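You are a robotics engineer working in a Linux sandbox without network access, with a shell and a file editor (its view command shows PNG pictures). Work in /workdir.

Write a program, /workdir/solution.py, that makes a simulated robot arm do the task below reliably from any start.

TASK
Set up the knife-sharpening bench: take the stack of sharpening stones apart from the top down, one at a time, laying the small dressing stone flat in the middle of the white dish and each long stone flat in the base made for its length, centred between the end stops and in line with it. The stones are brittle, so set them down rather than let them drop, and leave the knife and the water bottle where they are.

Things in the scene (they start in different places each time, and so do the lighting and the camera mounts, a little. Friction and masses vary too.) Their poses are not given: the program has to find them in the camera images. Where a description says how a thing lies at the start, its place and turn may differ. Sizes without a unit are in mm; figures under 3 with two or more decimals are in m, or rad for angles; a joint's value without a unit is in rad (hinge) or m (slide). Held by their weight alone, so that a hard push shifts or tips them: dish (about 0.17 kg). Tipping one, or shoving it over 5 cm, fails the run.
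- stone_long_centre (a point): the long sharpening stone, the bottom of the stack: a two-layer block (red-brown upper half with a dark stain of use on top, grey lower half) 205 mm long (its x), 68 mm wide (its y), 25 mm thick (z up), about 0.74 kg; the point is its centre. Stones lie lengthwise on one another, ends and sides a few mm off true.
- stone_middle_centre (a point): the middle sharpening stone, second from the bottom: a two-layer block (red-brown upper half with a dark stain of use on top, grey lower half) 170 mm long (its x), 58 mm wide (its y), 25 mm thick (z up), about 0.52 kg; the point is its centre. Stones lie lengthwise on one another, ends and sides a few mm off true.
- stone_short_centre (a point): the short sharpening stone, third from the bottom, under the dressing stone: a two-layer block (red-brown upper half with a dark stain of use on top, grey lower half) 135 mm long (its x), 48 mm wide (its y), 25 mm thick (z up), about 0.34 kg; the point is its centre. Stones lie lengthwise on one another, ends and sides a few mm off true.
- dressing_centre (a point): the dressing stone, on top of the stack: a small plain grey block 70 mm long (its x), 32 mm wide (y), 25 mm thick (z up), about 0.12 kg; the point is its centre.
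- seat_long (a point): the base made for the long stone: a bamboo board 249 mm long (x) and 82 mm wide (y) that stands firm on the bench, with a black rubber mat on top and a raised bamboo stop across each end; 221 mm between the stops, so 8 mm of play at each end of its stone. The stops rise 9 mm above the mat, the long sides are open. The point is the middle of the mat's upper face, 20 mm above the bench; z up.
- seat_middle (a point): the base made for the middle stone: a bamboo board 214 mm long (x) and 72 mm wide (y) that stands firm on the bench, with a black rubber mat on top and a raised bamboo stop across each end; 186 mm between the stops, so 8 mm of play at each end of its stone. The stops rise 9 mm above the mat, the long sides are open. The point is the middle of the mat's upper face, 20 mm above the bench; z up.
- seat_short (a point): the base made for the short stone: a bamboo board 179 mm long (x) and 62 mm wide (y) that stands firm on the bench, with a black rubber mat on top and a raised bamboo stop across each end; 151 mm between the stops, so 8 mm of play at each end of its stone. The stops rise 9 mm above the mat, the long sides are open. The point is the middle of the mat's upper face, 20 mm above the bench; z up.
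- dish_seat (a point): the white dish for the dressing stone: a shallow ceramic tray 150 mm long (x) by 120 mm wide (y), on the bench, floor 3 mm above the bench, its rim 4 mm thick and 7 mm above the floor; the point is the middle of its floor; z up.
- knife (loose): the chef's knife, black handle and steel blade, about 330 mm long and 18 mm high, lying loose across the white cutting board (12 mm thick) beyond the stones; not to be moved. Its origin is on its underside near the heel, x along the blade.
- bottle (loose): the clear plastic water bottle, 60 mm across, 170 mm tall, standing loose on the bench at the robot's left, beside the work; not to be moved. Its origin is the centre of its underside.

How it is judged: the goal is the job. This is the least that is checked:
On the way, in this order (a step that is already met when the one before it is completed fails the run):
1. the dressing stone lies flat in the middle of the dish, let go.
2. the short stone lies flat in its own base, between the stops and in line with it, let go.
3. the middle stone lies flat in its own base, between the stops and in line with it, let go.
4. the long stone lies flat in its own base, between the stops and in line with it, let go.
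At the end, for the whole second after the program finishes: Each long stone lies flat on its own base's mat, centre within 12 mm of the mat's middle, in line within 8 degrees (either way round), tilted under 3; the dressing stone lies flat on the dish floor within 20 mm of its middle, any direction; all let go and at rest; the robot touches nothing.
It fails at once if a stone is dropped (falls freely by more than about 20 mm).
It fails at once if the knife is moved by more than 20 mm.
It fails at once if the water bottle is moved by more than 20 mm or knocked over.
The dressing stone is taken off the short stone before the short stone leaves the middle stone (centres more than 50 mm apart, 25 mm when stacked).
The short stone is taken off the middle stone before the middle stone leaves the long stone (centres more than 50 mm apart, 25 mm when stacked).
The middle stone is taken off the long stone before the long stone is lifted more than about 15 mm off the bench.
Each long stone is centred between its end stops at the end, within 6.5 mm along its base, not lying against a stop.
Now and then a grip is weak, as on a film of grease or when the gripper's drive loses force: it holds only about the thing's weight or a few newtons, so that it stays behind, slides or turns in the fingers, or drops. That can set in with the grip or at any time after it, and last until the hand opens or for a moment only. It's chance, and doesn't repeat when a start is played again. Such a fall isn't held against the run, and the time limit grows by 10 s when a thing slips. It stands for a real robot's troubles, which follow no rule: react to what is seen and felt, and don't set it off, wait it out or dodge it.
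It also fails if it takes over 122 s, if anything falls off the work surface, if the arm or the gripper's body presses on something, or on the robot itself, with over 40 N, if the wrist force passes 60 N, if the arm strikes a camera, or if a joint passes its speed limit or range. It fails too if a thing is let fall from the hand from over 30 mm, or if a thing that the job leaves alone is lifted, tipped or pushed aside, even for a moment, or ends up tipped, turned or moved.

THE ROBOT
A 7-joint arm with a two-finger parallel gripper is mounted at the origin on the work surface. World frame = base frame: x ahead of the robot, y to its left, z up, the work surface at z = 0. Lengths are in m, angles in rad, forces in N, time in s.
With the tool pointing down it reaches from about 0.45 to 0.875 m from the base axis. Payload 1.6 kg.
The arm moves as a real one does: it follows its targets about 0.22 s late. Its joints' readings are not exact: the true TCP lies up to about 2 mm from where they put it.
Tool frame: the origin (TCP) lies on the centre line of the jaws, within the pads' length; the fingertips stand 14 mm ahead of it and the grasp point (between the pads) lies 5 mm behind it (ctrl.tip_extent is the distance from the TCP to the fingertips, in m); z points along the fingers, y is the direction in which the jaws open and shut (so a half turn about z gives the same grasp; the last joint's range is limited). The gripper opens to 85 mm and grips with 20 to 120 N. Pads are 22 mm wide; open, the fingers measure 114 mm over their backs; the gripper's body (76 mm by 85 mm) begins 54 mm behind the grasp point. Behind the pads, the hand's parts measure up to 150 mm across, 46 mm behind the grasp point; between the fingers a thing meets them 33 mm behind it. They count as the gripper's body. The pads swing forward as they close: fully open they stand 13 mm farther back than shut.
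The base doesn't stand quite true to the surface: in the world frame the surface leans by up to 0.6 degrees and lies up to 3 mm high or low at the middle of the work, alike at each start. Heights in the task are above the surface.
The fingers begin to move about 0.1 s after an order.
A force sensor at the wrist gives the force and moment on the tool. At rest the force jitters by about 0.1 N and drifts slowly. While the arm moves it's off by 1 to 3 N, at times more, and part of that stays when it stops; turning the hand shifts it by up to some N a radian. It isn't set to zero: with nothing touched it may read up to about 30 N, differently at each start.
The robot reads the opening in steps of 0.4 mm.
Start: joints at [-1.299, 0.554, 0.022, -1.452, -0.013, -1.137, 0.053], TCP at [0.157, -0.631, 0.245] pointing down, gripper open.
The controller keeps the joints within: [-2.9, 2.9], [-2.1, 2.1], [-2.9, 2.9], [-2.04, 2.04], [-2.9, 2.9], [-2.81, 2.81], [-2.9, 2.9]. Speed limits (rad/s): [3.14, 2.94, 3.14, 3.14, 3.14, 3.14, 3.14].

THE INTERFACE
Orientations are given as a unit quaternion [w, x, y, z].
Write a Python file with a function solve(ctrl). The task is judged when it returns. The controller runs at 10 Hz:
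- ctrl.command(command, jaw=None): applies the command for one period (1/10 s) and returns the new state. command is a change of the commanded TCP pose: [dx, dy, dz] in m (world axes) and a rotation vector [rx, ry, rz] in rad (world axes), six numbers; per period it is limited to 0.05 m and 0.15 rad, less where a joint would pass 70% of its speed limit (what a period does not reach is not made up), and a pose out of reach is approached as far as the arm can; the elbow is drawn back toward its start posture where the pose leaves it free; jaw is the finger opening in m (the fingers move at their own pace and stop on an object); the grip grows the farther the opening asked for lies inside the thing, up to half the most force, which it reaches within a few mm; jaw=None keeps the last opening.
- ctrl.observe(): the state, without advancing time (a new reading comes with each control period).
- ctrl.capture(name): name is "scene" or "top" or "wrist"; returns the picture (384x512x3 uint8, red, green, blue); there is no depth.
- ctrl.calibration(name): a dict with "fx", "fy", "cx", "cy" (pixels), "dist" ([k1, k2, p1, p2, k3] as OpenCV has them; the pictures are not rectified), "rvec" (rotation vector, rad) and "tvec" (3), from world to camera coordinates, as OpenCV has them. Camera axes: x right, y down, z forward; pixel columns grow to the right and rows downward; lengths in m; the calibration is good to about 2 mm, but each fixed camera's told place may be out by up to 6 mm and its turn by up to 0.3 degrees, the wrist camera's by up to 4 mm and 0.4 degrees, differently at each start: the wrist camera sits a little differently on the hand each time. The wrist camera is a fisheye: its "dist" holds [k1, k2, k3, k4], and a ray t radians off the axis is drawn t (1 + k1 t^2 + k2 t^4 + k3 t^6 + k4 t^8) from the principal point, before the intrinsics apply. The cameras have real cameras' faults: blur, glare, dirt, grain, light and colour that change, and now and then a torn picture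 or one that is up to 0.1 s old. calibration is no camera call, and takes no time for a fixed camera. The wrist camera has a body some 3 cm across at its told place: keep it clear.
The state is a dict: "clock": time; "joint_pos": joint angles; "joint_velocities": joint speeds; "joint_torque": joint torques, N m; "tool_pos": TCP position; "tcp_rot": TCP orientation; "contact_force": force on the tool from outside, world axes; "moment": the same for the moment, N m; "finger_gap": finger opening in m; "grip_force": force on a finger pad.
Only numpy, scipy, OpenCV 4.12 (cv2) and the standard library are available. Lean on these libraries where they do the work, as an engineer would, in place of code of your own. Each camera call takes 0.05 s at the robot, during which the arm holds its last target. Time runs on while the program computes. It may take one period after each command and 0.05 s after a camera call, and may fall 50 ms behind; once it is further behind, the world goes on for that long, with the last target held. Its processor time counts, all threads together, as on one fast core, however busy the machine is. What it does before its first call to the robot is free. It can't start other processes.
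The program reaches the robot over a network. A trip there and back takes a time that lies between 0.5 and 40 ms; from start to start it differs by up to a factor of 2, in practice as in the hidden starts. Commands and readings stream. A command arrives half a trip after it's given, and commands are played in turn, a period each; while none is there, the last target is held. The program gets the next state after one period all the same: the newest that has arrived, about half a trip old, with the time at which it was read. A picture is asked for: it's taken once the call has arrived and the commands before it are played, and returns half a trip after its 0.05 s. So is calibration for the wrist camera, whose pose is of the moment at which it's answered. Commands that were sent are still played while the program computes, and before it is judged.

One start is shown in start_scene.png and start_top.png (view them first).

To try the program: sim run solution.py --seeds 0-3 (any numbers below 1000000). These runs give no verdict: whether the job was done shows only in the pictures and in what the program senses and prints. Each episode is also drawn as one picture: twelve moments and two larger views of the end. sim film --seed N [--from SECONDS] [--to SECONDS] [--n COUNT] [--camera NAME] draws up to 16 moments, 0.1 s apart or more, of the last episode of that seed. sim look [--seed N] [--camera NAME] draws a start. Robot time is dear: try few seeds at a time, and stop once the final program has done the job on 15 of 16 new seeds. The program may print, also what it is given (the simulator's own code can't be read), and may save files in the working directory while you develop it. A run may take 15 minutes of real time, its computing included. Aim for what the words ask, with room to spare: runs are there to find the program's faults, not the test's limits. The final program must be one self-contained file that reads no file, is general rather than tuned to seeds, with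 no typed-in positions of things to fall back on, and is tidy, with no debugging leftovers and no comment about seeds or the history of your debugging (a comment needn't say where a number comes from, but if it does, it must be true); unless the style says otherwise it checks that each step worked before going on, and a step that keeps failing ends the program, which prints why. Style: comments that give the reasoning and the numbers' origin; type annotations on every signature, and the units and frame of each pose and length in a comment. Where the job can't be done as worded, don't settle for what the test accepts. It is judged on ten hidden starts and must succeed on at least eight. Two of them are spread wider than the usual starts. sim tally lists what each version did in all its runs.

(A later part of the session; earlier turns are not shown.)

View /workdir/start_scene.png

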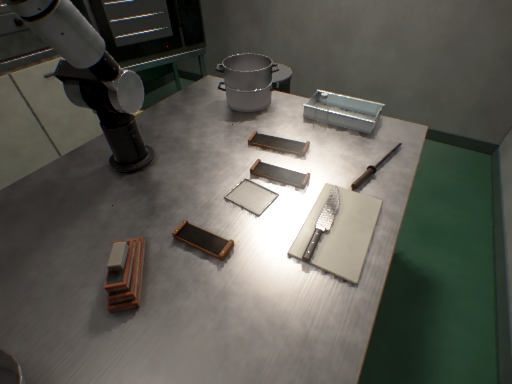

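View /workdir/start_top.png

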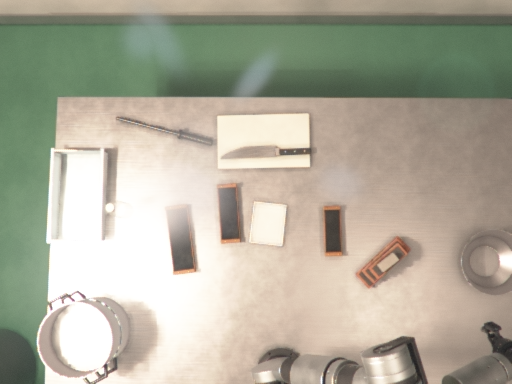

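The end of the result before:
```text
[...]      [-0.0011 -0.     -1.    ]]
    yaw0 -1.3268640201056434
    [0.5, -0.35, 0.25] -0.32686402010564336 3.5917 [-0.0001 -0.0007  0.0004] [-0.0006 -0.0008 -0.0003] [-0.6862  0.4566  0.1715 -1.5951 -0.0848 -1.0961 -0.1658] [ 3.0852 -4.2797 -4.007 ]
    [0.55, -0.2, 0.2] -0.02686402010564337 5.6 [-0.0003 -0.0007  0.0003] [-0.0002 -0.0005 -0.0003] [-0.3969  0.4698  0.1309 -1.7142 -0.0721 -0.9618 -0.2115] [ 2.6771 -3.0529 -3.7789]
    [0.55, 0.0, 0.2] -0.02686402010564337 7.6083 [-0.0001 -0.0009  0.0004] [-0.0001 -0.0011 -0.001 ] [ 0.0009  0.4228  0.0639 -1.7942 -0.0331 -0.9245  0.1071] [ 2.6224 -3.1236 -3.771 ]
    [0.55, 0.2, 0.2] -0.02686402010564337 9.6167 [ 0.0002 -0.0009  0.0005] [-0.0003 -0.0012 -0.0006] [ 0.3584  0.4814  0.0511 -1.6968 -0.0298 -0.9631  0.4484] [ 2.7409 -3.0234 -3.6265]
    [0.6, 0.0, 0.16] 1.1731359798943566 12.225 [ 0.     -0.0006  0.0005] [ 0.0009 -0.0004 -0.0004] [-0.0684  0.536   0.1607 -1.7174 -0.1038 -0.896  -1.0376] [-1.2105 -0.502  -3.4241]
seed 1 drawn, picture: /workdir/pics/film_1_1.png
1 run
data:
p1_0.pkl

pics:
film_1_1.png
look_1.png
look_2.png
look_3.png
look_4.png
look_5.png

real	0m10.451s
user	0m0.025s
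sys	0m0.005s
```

```bash
cd /workdir; cat > dev/v1.py <<'E'
import pickle,cv2,numpy as np
from scipy.spatial.transform import Rotation as Rot
np.set_printoptions(precision=4,suppress=True,linewidth=150)
shots,log=pickle.load(open('data/p1_0.pkl','rb'))
ims=[]
for n,im,c,s in shots:
    Rc=Rot.from_rotvec(c['rvec']).as_matrix(); C=-Rc.T@c['tvec']
    if n=='wrist':
        q=s['tcp_rot'];R=Rot.from_quat([*q[1:],q[0]]).as_matrix()
        print(R.T@(C-s['tool_pos']),(R.T@Rc.T).ravel()); ims.append(im[...,::-1])
    else: print(n,C,s['clock'])
cv2.imwrite('m.png',cv2.resize(np.vstack([np.hstack(ims[1:3]),np.hstack(ims[4:6])]),None,fx=1.6,fy=1.6,interpolation=cv2.INTER_CUBIC))
for P,q,s in log[30:55]+log[-45:]: print(round(s['clock'],3),P,s['tool_pos']-P,s['contact_force'],s['moment'],round(s['finger_gap'],4),round(s['grip_force'],1))
E
python dev/v1.py
```

View /workdir/m.png

View /workdir/pics/film_1_1.png

```text
top [0.4649 0.0166 1.7705] 0.0667
top [0.4649 0.0166 1.7705] 0.1417
scene [ 0.904  -0.5641  0.6407] 0.2167
scene [ 0.904  -0.5641  0.6407] 0.2917
[ 0.0712 -0.0177 -0.1289] [-0.0004 -0.9598 -0.2806  1.     -0.0001 -0.001   0.0009 -0.2806  0.9598]
[ 0.0712 -0.0177 -0.1289] [-0.0004 -0.9598 -0.2806  1.     -0.0001 -0.001   0.0009 -0.2806  0.9598]
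[ 0.0712 -0.0177 -0.1289] [-0.0004 -0.9598 -0.2806  1.     -0.0001 -0.001   0.0009 -0.2806  0.9598]
[ 0.0712 -0.0177 -0.1289] [-0.0004 -0.9598 -0.2806  1.     -0.0002 -0.001   0.0009 -0.2806  0.9598]
[ 0.0712 -0.0177 -0.1289] [-0.0004 -0.9598 -0.2806  1.     -0.0001 -0.001   0.0009 -0.2806  0.9598]
[ 0.0712 -0.0177 -0.1289] [-0.0004 -0.9598 -0.2806  1.     -0.0001 -0.001   0.0009 -0.2806  0.9598]
top [0.4649 0.0166 1.7705] 12.4083
scene [ 0.904  -0.5641  0.6407] 12.4833
3.492 [ 0.5  -0.35  0.25] [-0.0002 -0.0008  0.0005] [ 3.085  -4.5311 -3.8896] [ 0.0112  0.0316 -0.0311] 0.0853 0.0
3.592 [ 0.5  -0.35  0.25] [-0.0001 -0.0007  0.0004] [ 3.0852 -4.2797 -4.007 ] [ 0.0167  0.0351 -0.035 ] 0.0853 0.0
3.8 [ 0.501 -0.347  0.249] [-0.001  -0.0035  0.0014] [ 3.276  -4.4613 -3.827 ] [ 0.035   0.0368 -0.0156] 0.0853 0.0
3.9 [ 0.5037 -0.3389  0.2463] [-0.0035 -0.0109  0.0039] [ 2.4497 -4.4472 -3.903 ] [ 0.0177  0.0414 -0.0295] 0.0853 0.0
4.0 [ 0.5078 -0.3266  0.2422] [-0.0061 -0.0206  0.0075] [ 2.6858 -4.6398 -3.9375] [-0.0189  0.0465 -0.0307] 0.0853 0.0
4.1 [ 0.513  -0.3111  0.237 ] [-0.0091 -0.0292  0.0095] [ 2.3973 -4.6603 -3.9324] [-0.0019  0.0538 -0.0397] 0.0853 0.0
4.2 [ 0.5188 -0.2936  0.2312] [-0.0115 -0.0359  0.0112] [ 2.7452 -5.0513 -3.6588] [-0.0091  0.0422 -0.0325] 0.0853 0.0
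4.3 [ 0.525 -0.275  0.225] [-0.0133 -0.041   0.0131] [ 4.0437 -4.2688 -3.906 ] [-0.0107  0.0375 -0.0395] 0.0853 0.0
4.4 [ 0.5312 -0.2564  0.2188] [-0.0141 -0.0434  0.0144] [ 2.5449 -3.594  -1.8909] [ 0.0071  0.0281 -0.0387] 0.0853 0.0
4.5 [ 0.537  -0.2389  0.213 ] [-0.0137 -0.0432  0.0146] [ 2.9922 -2.9088 -2.5475] [ 0.0083  0.0412 -0.039 ] 0.0853 0.0
4.6 [ 0.5422 -0.2234  0.2078] [-0.0127 -0.0407  0.0143] [ 4.3663 -4.2808 -2.7359] [ 0.0213  0.0365 -0.0283] 0.0853 0.0
4.7 [ 0.5463 -0.2111  0.2037] [-0.011  -0.0359  0.0133] [ 4.0908 -4.9538 -4.8029] [ 0.0225  0.04   -0.0356] 0.0853 0.0
4.8 [ 0.549 -0.203  0.201] [-0.0086 -0.0286  0.0107] [ 2.8503 -3.3222 -3.0987] [ 0.0293  0.0393 -0.0267] 0.0853 0.0
4.9 [ 0.55 -0.2   0.2 ] [-0.0055 -0.0187  0.007 ] [ 2.6962 -3.0225 -3.8427] [ 0.0259  0.0453 -0.0394] 0.0853 0.0
5.0 [ 0.55 -0.2   0.2 ] [-0.0023 -0.0089  0.0036] [ 2.343  -3.4147 -3.1897] [ 0.0547  0.0289 -0.0282] 0.0853 0.0
5.1 [ 0.55 -0.2   0.2 ] [-0.0007 -0.0041  0.0019] [ 2.8687 -2.4153 -4.1343] [ 0.0374  0.0273 -0.0356] 0.0853 0.0
5.2 [ 0.55 -0.2   0.2 ] [-0.0004 -0.0025  0.0011] [ 2.7143 -2.9951 -3.7325] [ 0.0111  0.0315 -0.038 ] 0.0853 0.0
5.3 [ 0.55 -0.2   0.2 ] [-0.0006 -0.0016  0.0005] [ 2.7886 -3.4156 -3.6722] [ 0.0049  0.0506 -0.0491] 0.0853 0.0
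5.4 [ 0.55 -0.2   0.2 ] [-0.001 -0.001  0.   ] [ 2.603  -3.4034 -3.8875] [ 0.0111  0.0505 -0.0267] 0.0853 0.0
5.5 [ 0.55 -0.2   0.2 ] [-0.0006 -0.0008  0.0001] [ 2.8157 -3.4528 -3.6507] [ 0.0024  0.0381 -0.0348] 0.0853 0.0
5.6 [ 0.55 -0.2   0.2 ] [-0.0003 -0.0007  0.0003] [ 2.6771 -3.0529 -3.7789] [ 0.0205  0.0444 -0.0331] 0.0853 0.0
5.808 [ 0.55   -0.1961  0.2   ] [-0.     -0.0045  0.0003] [ 2.5222 -3.3471 -3.7552] [-0.0109  0.0466 -0.0237] 0.0853 0.0
5.908 [ 0.55   -0.1852  0.2   ] [ 0.0001 -0.0144  0.0003] [ 2.1975 -3.0328 -4.0841] [-0.001   0.0383 -0.039 ] 0.0853 0.0
6.008 [ 0.55   -0.1688  0.2   ] [ 0.0008 -0.0271  0.0001] [ 2.6691 -3.7612 -3.3911] [-0.0354  0.0311 -0.0221] 0.0853 0.0
6.108 [ 0.55   -0.1481  0.2   ] [ 0.0005 -0.0386 -0.0005] [ 2.5778 -2.6333 -3.7836] [-0.0333  0.0631 -0.036 ] 0.0853 0.0
7.608 [0.55 0.   0.2 ] [-0.0001 -0.0009  0.0004] [ 2.6224 -3.1236 -3.771 ] [ 0.0057  0.0467 -0.0357] 0.0853 0.0
7.817 [0.55   0.0039 0.2   ] [ 0.0001 -0.0045  0.0004] [ 2.6189 -3.3156 -3.2832] [ 0.003   0.0365 -0.0392] 0.0853 0.0
7.917 [0.55   0.0148 0.2   ] [ 0.0002 -0.0144  0.0004] [ 2.2811 -3.7932 -3.5125] [-0.0219  0.0484 -0.0403] 0.0764 0.0
8.017 [0.55   0.0312 0.2   ] [ 0.0003 -0.0269  0.0004] [ 2.3985 -3.0375 -2.9107] [-0.034   0.0508 -0.0436] 0.0625 0.0
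8.117 [0.55   0.0519 0.2   ] [ 0.0004 -0.0385  0.0004] [ 3.0196 -3.2995 -3.5422] [-0.0322  0.043  -0.027 ] 0.0502 0.0
8.217 [0.55   0.0752 0.2   ] [ 0.0005 -0.0477  0.0005] [ 3.0705 -2.6402 -5.0625] [-0.0348  0.0351 -0.0382] 0.0502 0.0
8.317 [0.55 0.1  0.2 ] [ 0.0006 -0.0546  0.0005] [ 1.6876 -3.7138 -3.7105] [-0.0089  0.0463 -0.0395] 0.0502 0.0
8.417 [0.55   0.1248 0.2   ] [ 0.0007 -0.0582  0.0006] [ 3.2304 -3.5505 -2.0569] [-0.0146  0.0429 -0.041 ] 0.0502 0.0
8.517 [0.55   0.1481 0.2   ] [ 0.0008 -0.0581  0.0006] [ 1.8479 -2.9866 -3.6936] [ 0.0031  0.045  -0.0323] 0.0502 0.0
8.617 [0.55   0.1688 0.2   ] [ 0.0008 -0.0549  0.0006] [ 3.2435 -1.9392 -5.0443] [ 0.017   0.0435 -0.0461] 0.0502 0.0
8.717 [0.55   0.1852 0.2   ] [ 0.0007 -0.0482  0.0006] [ 2.5841 -3.291  -4.5311] [ 0.0177  0.0571 -0.0502] 0.0502 0.0
8.817 [0.55   0.1961 0.2   ] [ 0.0006 -0.0382  0.0005] [ 3.1074 -3.8964 -3.9008] [ 0.0281  0.0577 -0.0378] 0.0502 0.0
8.917 [0.55 0.2  0.2 ] [ 0.0003 -0.0248  0.0003] [ 1.2991 -2.298  -4.4039] [ 0.0418  0.05   -0.0317] 0.0502 0.0
9.017 [0.55 0.2  0.2 ] [ 0.0001 -0.0126  0.0002] [ 2.5007 -3.2657 -4.6131] [ 0.0338  0.0479 -0.0457] 0.0502 0.0
9.117 [0.55 0.2  0.2 ] [-0.0001 -0.0053  0.0001] [ 2.5629 -2.9725 -3.4701] [ 0.0359  0.0438 -0.0531] 0.0502 0.0
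9.217 [0.55 0.2  0.2 ] [-0.0001 -0.0023  0.0003] [ 2.9903 -2.8891 -3.4157] [ 0.0175  0.05   -0.0234] 0.0502 0.0
9.317 [0.55 0.2  0.2 ] [ 0.0003 -0.0019  0.0005] [ 2.7413 -3.02   -3.9064] [-0.0011  0.0448 -0.0325] 0.0502 0.0
9.417 [0.55 0.2  0.2 ] [ 0.0003 -0.0015  0.0006] [ 2.6809 -2.9748 -3.8051] [ 0.0121  0.0454 -0.0292] 0.0502 0.0
9.517 [0.55 0.2  0.2 ] [ 0.0002 -0.0011  0.0005] [ 2.7142 -3.1336 -3.678 ] [ 0.0084  0.0459 -0.0363] 0.0502 0.0
9.617 [0.55 0.2  0.2 ] [ 0.0002 -0.0009  0.0005] [ 2.7409 -3.0234 -3.6265] [ 0.0125  0.0418 -0.029 ] 0.0502 0.0
9.825 [0.5504 0.1982 0.1996] [-0.0003  0.0012  0.0008] [ 2.7371 -3.1021 -3.617 ] [ 0.0052  0.033  -0.0267] 0.0502 0.0
9.925 [0.5517 0.1931 0.1986] [-0.0016  0.006   0.0017] [ 2.5837 -3.1595 -3.883 ] [ 0.0035  0.0484 -0.0352] 0.0405 0.0
10.025 [0.5537 0.1852 0.197 ] [-0.0033  0.013   0.0033] [ 2.7872 -2.8032 -3.9384] [ 0.0441  0.065  -0.0462] 0.0255 0.0
10.125 [0.5563 0.1748 0.195 ] [-0.0044  0.019   0.0048] [ 3.2876 -2.8294 -3.0028] [ 0.0244  0.0495 -0.0359] 0.0104 0.0
10.225 [0.5594 0.1623 0.1925] [-0.0059  0.0248  0.0057] [ 3.0807 -2.8089 -2.8443] [ 0.0283  0.0438 -0.0386] 0.0 0.0
10.325 [0.563  0.1481 0.1896] [-0.0071  0.0298  0.0066] [ 3.7249 -3.6393 -3.217 ] [ 0.0098  0.0592 -0.0404] 0.0 0.0
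10.425 [0.5668 0.1328 0.1866] [-0.008   0.0338  0.0074] [ 2.2222 -2.5177 -3.2348] [ 0.0119  0.0388 -0.0354] 0.0 0.0
10.525 [0.5709 0.1166 0.1833] [-0.0087  0.0369  0.0083] [ 2.147  -3.5288 -3.8324] [ 0.0235  0.057  -0.0316] 0.0 0.0
10.625 [0.575 0.1   0.18 ] [-0.0091  0.0389  0.0088] [ 3.767  -2.2499 -5.4739] [ 0.0102  0.0452 -0.0317] 0.0 0.0
10.725 [0.5791 0.0834 0.1767] [-0.0093  0.0399  0.009 ] [ 0.7812 -1.4314 -4.463 ] [-0.0087  0.06   -0.0269] 0.0 0.0
10.825 [0.5832 0.0672 0.1734] [-0.0093  0.04    0.009 ] [-0.2001  0.6262 -3.023 ] [-0.0414  0.0689 -0.0162] 0.0 0.0
10.925 [0.587  0.0519 0.1704] [-0.009   0.039   0.0088] [ 1.8185 -0.8944 -2.9954] [-0.0395  0.0518 -0.0377] 0.0 0.0
11.025 [0.5906 0.0377 0.1675] [-0.0085  0.037   0.0084] [-1.1826 -1.8466 -3.1522] [-0.04    0.0482 -0.03  ] 0.0 0.0
11.125 [0.5937 0.0252 0.165 ] [-0.0078  0.034   0.0078] [ 0.2446 -0.327  -4.0546] [-0.0435  0.04   -0.0024] 0.0 0.0
11.225 [0.5963 0.0148 0.163 ] [-0.0075  0.0299  0.0066] [-0.0711  0.7701 -3.4174] [-0.0663  0.0484 -0.0127] 0.0 0.0
11.325 [0.5983 0.0069 0.1614] [-0.0069  0.0248  0.0052] [-0.7992  0.9834 -3.8421] [-0.0538  0.0526  0.0028] 0.0 0.0
11.425 [0.5996 0.0018 0.1604] [-0.0055  0.0188  0.004 ] [-0.4782 -0.5451 -5.0491] [-0.0601  0.0464  0.0057] 0.0 0.0
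11.525 [0.6  0.   0.16] [-0.0038  0.0118  0.0026] [-0.8363 -1.7045 -4.4836] [-0.0539  0.0456  0.01  ] 0.0 0.0
11.625 [0.6  0.   0.16] [-0.0024  0.0058  0.0013] [-1.4174 -1.2298 -3.9098] [-0.0734  0.0383  0.0243] 0.0 0.0
11.725 [0.6  0.   0.16] [-0.0013  0.0032  0.0006] [-1.4705 -1.0862 -3.5344] [-0.051   0.0467  0.0117] 0.0 0.0
11.825 [0.6  0.   0.16] [-0.0005  0.0007  0.0005] [-1.0178 -0.3717 -3.6521] [-0.069   0.0328  0.0169] 0.0 0.0
11.925 [0.6  0.   0.16] [-0.0003 -0.0009  0.0005] [-1.1192 -0.5715 -3.4575] [-0.0447  0.0542  0.0154] 0.0 0.0
12.025 [0.6  0.   0.16] [-0.0001 -0.001   0.0005] [-0.9167 -0.6643 -3.8101] [-0.0509  0.0388  0.0228] 0.0 0.0
12.125 [0.6  0.   0.16] [-0.     -0.0007  0.0005] [-0.8942 -0.5523 -3.9033] [-0.0449  0.045   0.015 ] 0.0 0.0
12.225 [0.6  0.   0.16] [ 0.     -0.0006  0.0005] [-1.2105 -0.502  -3.4241] [-0.0491  0.0368  0.0155] 0.0 0.0
```

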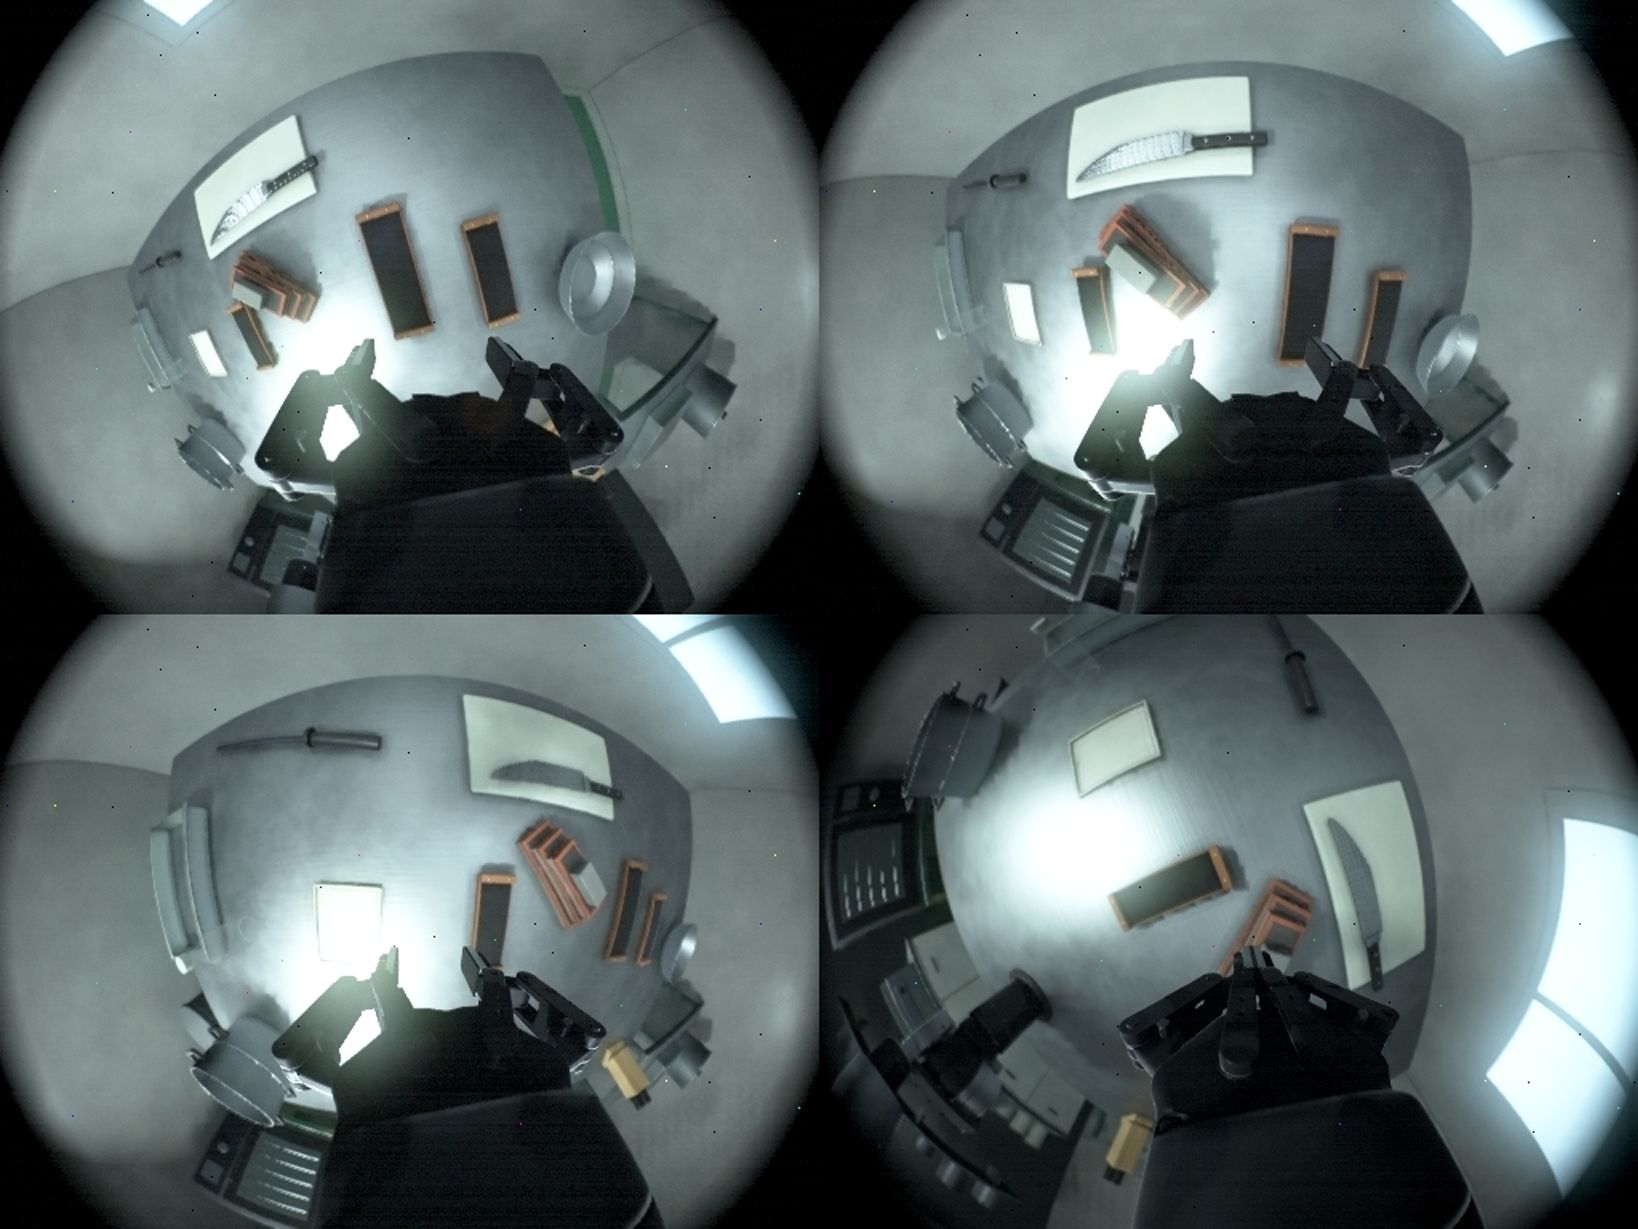

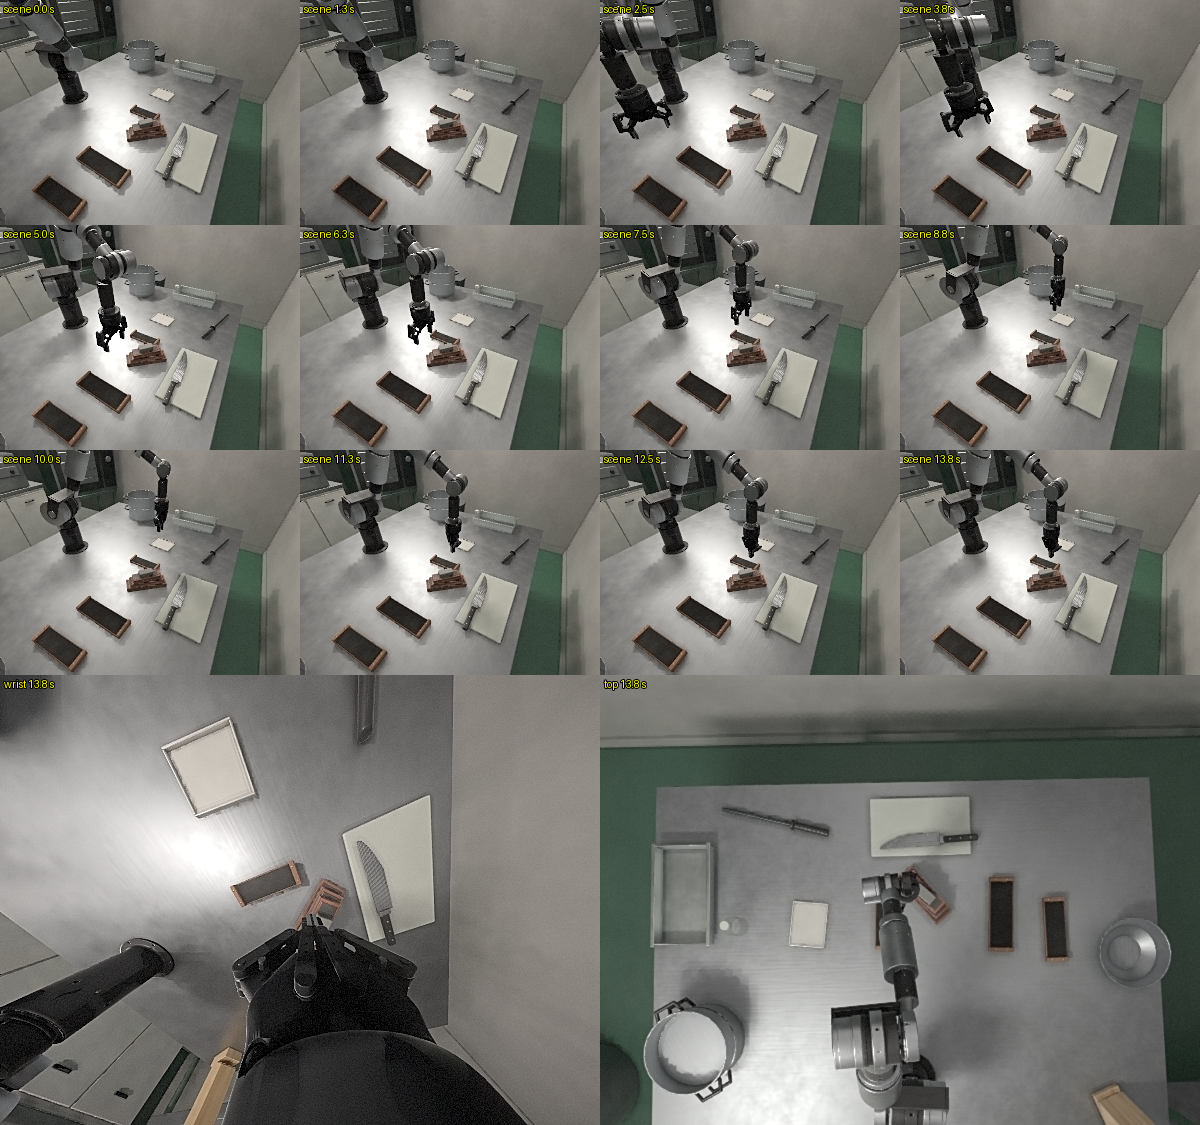

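```bash
cd /workdir; cat > dev/probe2.py <<'E'
import numpy as np, pickle, os
def solve(ctrl):
    shots=[]
    for n in ('top','scene','top','scene','top','scene','wrist'):
        im=ctrl.capture(n); c=ctrl.calibration(n); shots.append((n,im,c,ctrl.observe()))
    k=len([f for f in os.listdir('data') if f.startswith('p2_')])
    pickle.dump(shots,open(f'data/p2_{os.getpid()}_{abs(hash(shots[0][1].tobytes()))%100000}.pkl','wb'))
E
sim run dev/probe2.py --seeds 2-13 | tail -8; ls data
cat > dev/v2.py <<'E'
import pickle,cv2,numpy as np,glob
from scipy.spatial.transform import Rotation as Rot
np.set_printoptions(precision=4,suppress=True,linewidth=150)
out=[]
Y,X=np.meshgrid(np.arange(0.75,-0.75,-0.003),np.arange(1.05,0.25,-0.003))
P=np.stack([X,Y,X*0+.02],-1).reshape(-1,3)
for f in sorted(glob.glob('data/p2_*')):
    sh=pickle.load(open(f,'rb')); row=[]
    for n,im,c,s in sh[:2]:
        K=np.array([[c['fx'],0,c['cx']],[0,c['fy'],c['cy']],[0,0,1]])
        uv=cv2.projectPoints(P,c['rvec'],c['tvec'],K,c['dist'])[0].reshape(*X.shape,2).astype('f4')
        row.append(cv2.remap(im[...,::-1],uv,None,cv2.INTER_LINEAR))
        Rc=Rot.from_rotvec(c['rvec']).as_matrix(); print(n,-Rc.T@c['tvec'],round(c['fx']),c['dist'],end=' ')
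    n,im,c,s=sh[-1];Rc=Rot.from_rotvec(c['rvec']).as_matrix(); C=-Rc.T@c['tvec'];q=s['tcp_rot'];R=Rot.from_quat([*q[1:],q[0]]).as_matrix()
    print(R.T@(C-s['tool_pos']),c['fx'],s['clock'])
    out.append(np.hstack(row))
cv2.imwrite('m.png',np.vstack([np.hstack(out[i:i+2]) for i in range(0,12,2)]))
E
python dev/v2.py
```

View /workdir/m.png

```text
  peaks (forces smoothed over 0.04 s; joint_speed as a share of its limit): {'wrist_N': 0.02, 'joint_speed': 0.0}
seed 11: ran (1.82 s)
  peaks (forces smoothed over 0.04 s; joint_speed as a share of its limit): {'wrist_N': 0.02, 'joint_speed': 0.0}
seed 12: ran (1.87 s)
  peaks (forces smoothed over 0.04 s; joint_speed as a share of its limit): {'wrist_N': 0.02, 'joint_speed': 0.0}
seed 13: ran (1.78 s)
  peaks (forces smoothed over 0.04 s; joint_speed as a share of its limit): {'wrist_N': 0.02, 'joint_speed': 0.0}
12 run
p1_0.pkl
p2_2471_28034.pkl
p2_2474_61211.pkl
p2_2475_68798.pkl
p2_2477_20899.pkl
p2_3849_49667.pkl
p2_4049_19706.pkl
p2_4052_91617.pkl
p2_4055_40942.pkl
p2_5098_35941.pkl
p2_5571_89089.pkl
p2_5575_87917.pkl
p2_5599_73619.pkl
top [0.4762 0.033  1.7774] 483 [-0.0103  0.      0.      0.      0.    ] scene [ 0.9196 -0.5331  0.6625] 278 [0. 0. 0. 0. 0.] [ 0.0712 -0.0177 -0.1289] 122.0 0.5417
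top [0.4675 0.0042 1.7715] 483 [-0.0103  0.      0.      0.      0.    ] scene [ 0.9161 -0.5249  0.6649] 278 [0. 0. 0. 0. 0.] [ 0.0712 -0.0177 -0.1289] 122.0 0.5833
top [0.4766 0.0279 1.7602] 483 [-0.0103  0.      0.      0.      0.    ] scene [ 0.9073 -0.5535  0.665 ] 278 [0. 0. 0. 0. 0.] [ 0.0712 -0.0177 -0.1289] 122.0 0.475
top [0.4903 0.017  1.7759] 483 [-0.0103  0.      0.      0.      0.    ] scene [ 0.9194 -0.5499  0.6646] 278 [0. 0. 0. 0. 0.] [ 0.0712 -0.0177 -0.1289] 122.0 0.5583
top [0.5035 0.0019 1.7623] 483 [-0.0103  0.      0.      0.      0.    ] scene [ 0.9028 -0.5482  0.6707] 278 [0. 0. 0. 0. 0.] [ 0.0712 -0.0177 -0.1289] 122.0 0.5417
top [0.4639 0.0078 1.7532] 483 [-0.0103  0.      0.      0.      0.    ] scene [ 0.8931 -0.5559  0.6398] 278 [0. 0. 0. 0. 0.] [ 0.0712 -0.0177 -0.1289] 122.0 0.575
top [0.4962 0.0251 1.7668] 483 [-0.0103  0.      0.      0.      0.    ] scene [ 0.9328 -0.5419  0.6388] 278 [0. 0. 0. 0. 0.] [ 0.0712 -0.0177 -0.1289] 122.0 0.55
top [0.4762 0.0162 1.7745] 483 [-0.0103  0.      0.      0.      0.    ] scene [ 0.9084 -0.5335  0.6504] 278 [0. 0. 0. 0. 0.] [ 0.0712 -0.0177 -0.1289] 122.0 0.5833
top [0.5027 0.009  1.7788] 483 [-0.0103  0.      0.      0.      0.    ] scene [ 0.9044 -0.5356  0.662 ] 278 [0. 0. 0. 0. 0.] [ 0.0712 -0.0177 -0.1289] 122.0 0.5
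top [0.4728 0.0087 1.7803] 483 [-0.0103  0.      0.      0.      0.    ] scene [ 0.8956 -0.5242  0.6629] 278 [0. 0. 0. 0. 0.] [ 0.0712 -0.0177 -0.1289] 122.0 0.5083
top [0.4842 0.0254 1.7621] 483 [-0.0103  0.      0.      0.      0.    ] scene [ 0.9068 -0.5351  0.6741] 278 [0. 0. 0. 0. 0.] [ 0.0712 -0.0177 -0.1289] 122.0 0.5667
top [0.5009 0.0137 1.7759] 483 [-0.0103  0.      0.      0.      0.    ] scene [ 0.9259 -0.541   0.666 ] 278 [0. 0. 0. 0. 0.] [ 0.0712 -0.0177 -0.1289] 122.0 0.475
```

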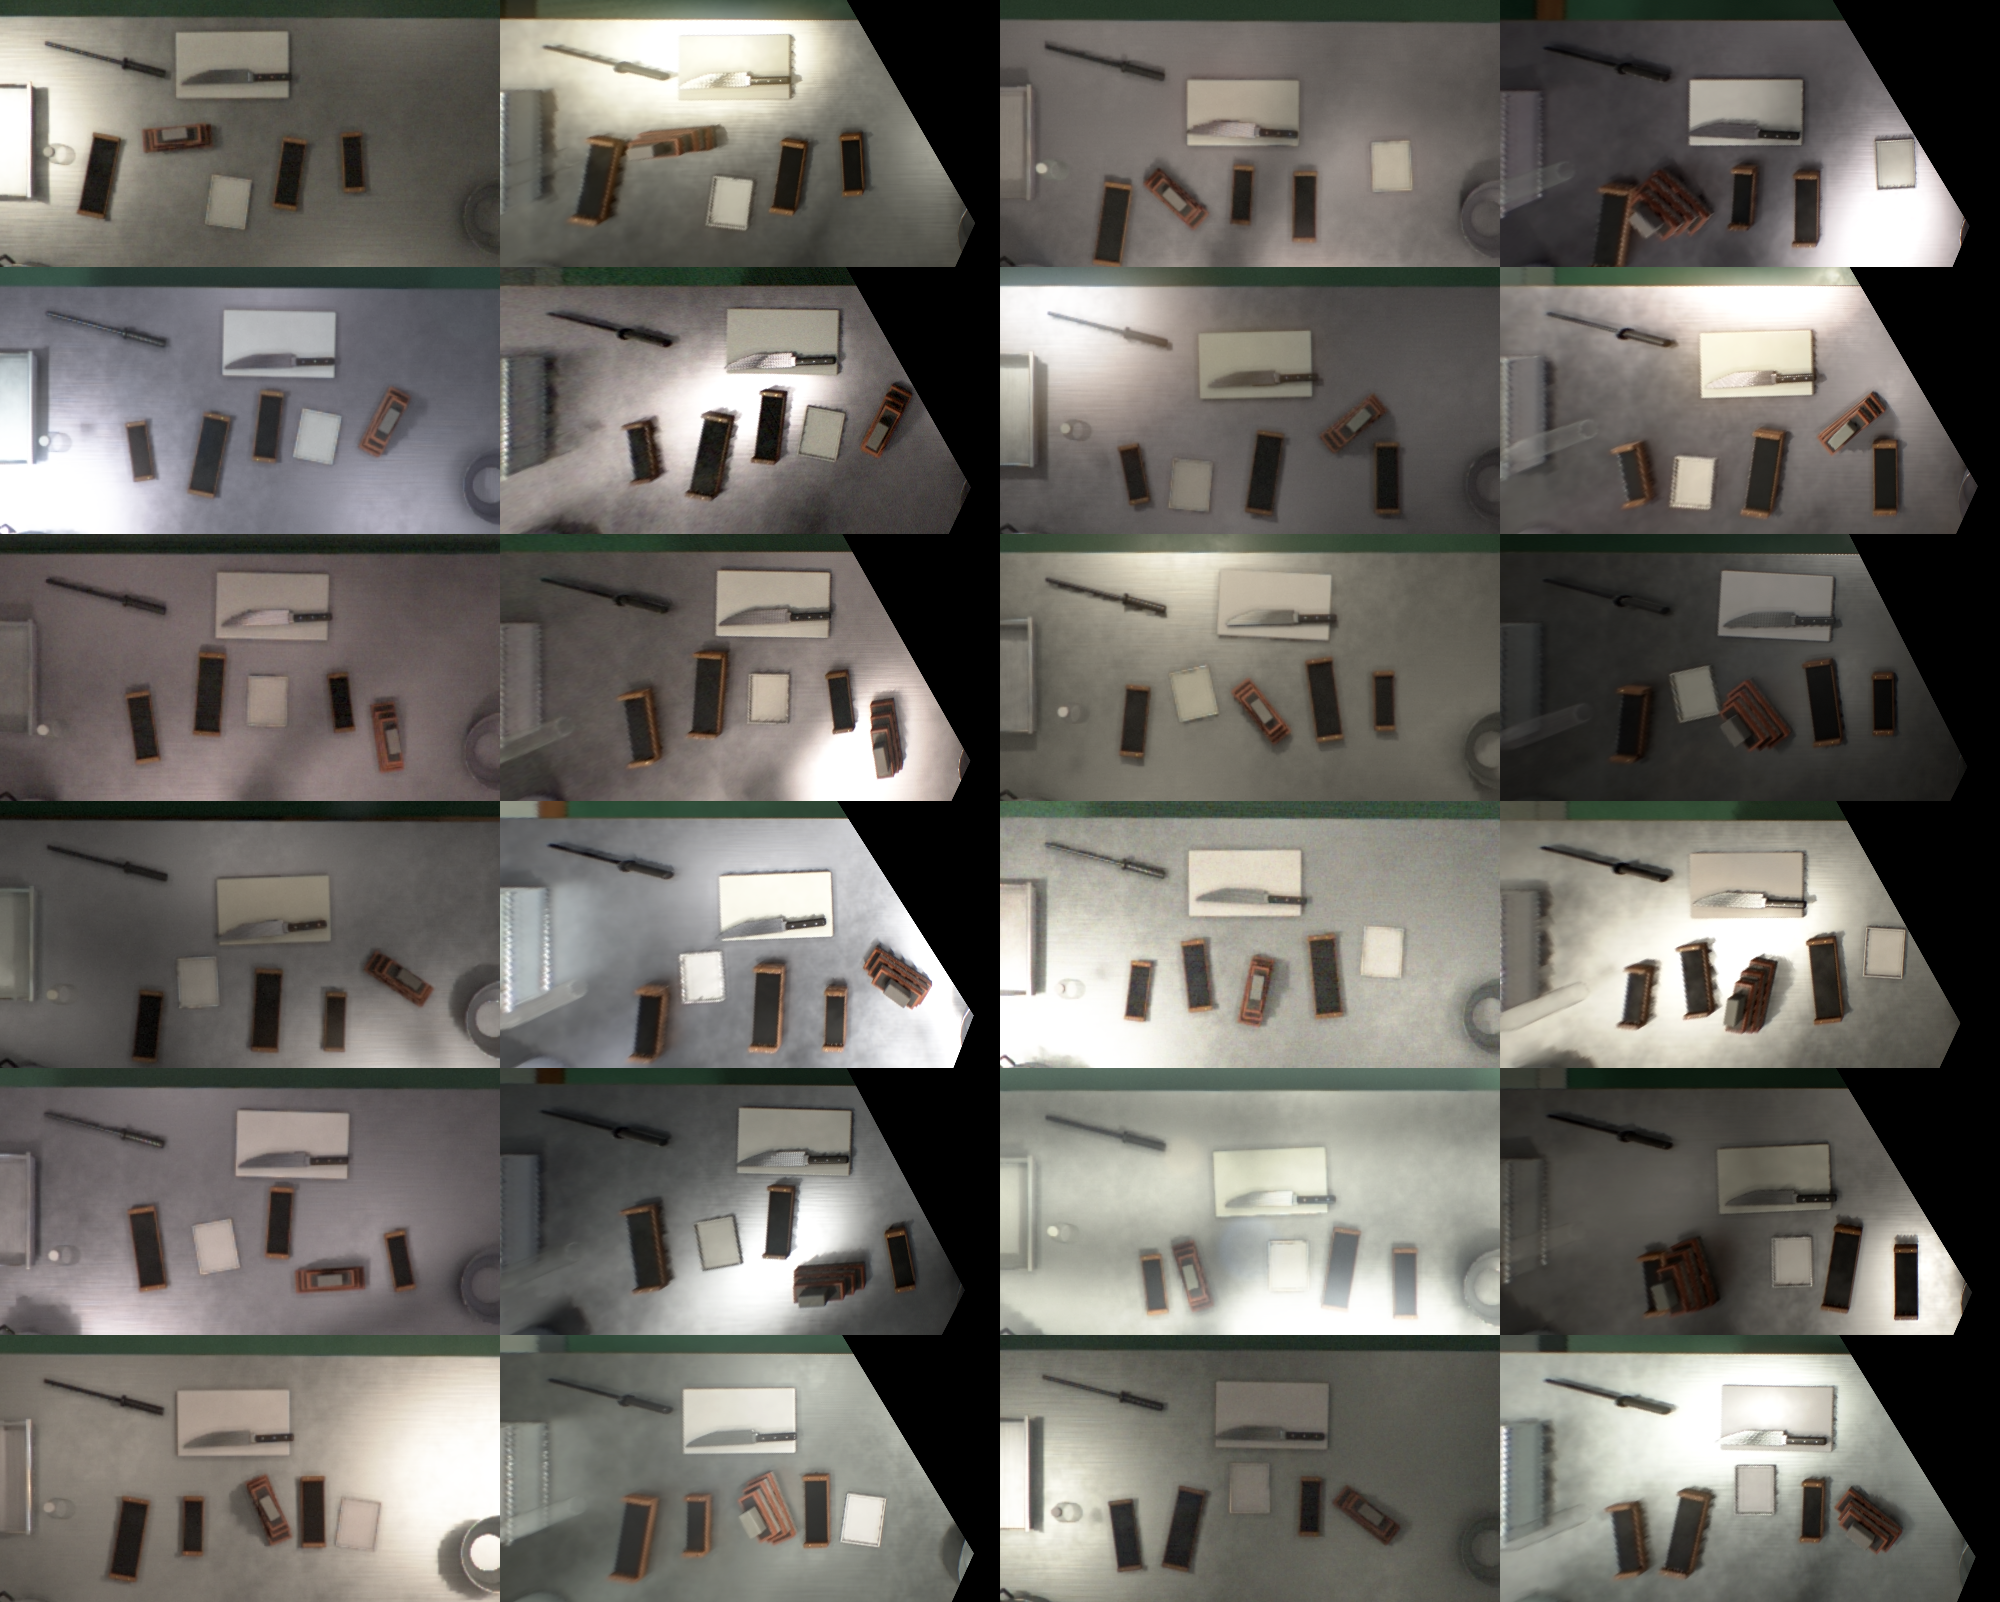

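```bash
cd /workdir; cat > dev/coarse.py <<'E'
import pickle,cv2,numpy as np,glob,time
from scipy.spatial.transform import Rotation as Rot
cv2.setNumThreads(1)
CELL=0.004
xs=np.arange(0.15,0.98,CELL); ys=np.arange(-0.75,0.75,CELL)
def ortho(im,c,z):
    X,Y=np.meshgrid(xs,ys)
    P=np.stack([X,Y,X*0+z],-1).reshape(-1,3)
    Pc=P@Rot.from_rotvec(c['rvec']).as_matrix().T+c['tvec']
    u=Pc[:,:2]/Pc[:,2:]; u=u*(1+c['dist'][0]*(u**2).sum(1,keepdims=True))
    uv=(u*[c['fx'],c['fy']]+[c['cx'],c['cy']]).reshape(*X.shape,2).astype('f4')
    return cv2.remap(im,uv,None,cv2.INTER_LINEAR,borderMode=cv2.BORDER_REPLICATE)
def feats(o):
    bg=cv2.medianBlur(o,51).astype('f4')+8
    r=np.log((o.astype('f4')+8)/bg)
    return r.mean(2), r[...,0]-0.5*(r[...,1]+r[...,2])
def rect(l,w,a,n):
    g=(np.arange(-n,n+1))*CELL; X,Y=np.meshgrid(g,g)
    u=X*np.cos(a)+Y*np.sin(a); v=-X*np.sin(a)+Y*np.cos(a)
    return (np.clip((l/2-abs(u))/CELL+.5,0,1)*np.clip((w/2-abs(v))/CELL+.5,0,1)).astype('f4')
if __name__=='__main__':
    out=[]
    for f in sorted(glob.glob('data/p2_*')):
        sh=pickle.load(open(f,'rb'))
        im=np.median([s[1] for s in sh if s[0]=='top'],0).astype('u1')
        o=ortho(im,sh[0][2],0.02); L,C=feats(o)
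        v=lambda a,k:cv2.cvtColor(np.clip(128+a*k,0,255).astype('u1'),8)
        out.append(np.rot90(np.vstack([o[...,::-1],v(L,120),v(C,250)])[:,30:170]))
    cv2.imwrite('m.png',cv2.resize(np.vstack(out),None,fx=1.2,fy=1.2))
E
python dev/coarse.py
```

View /workdir/m.png

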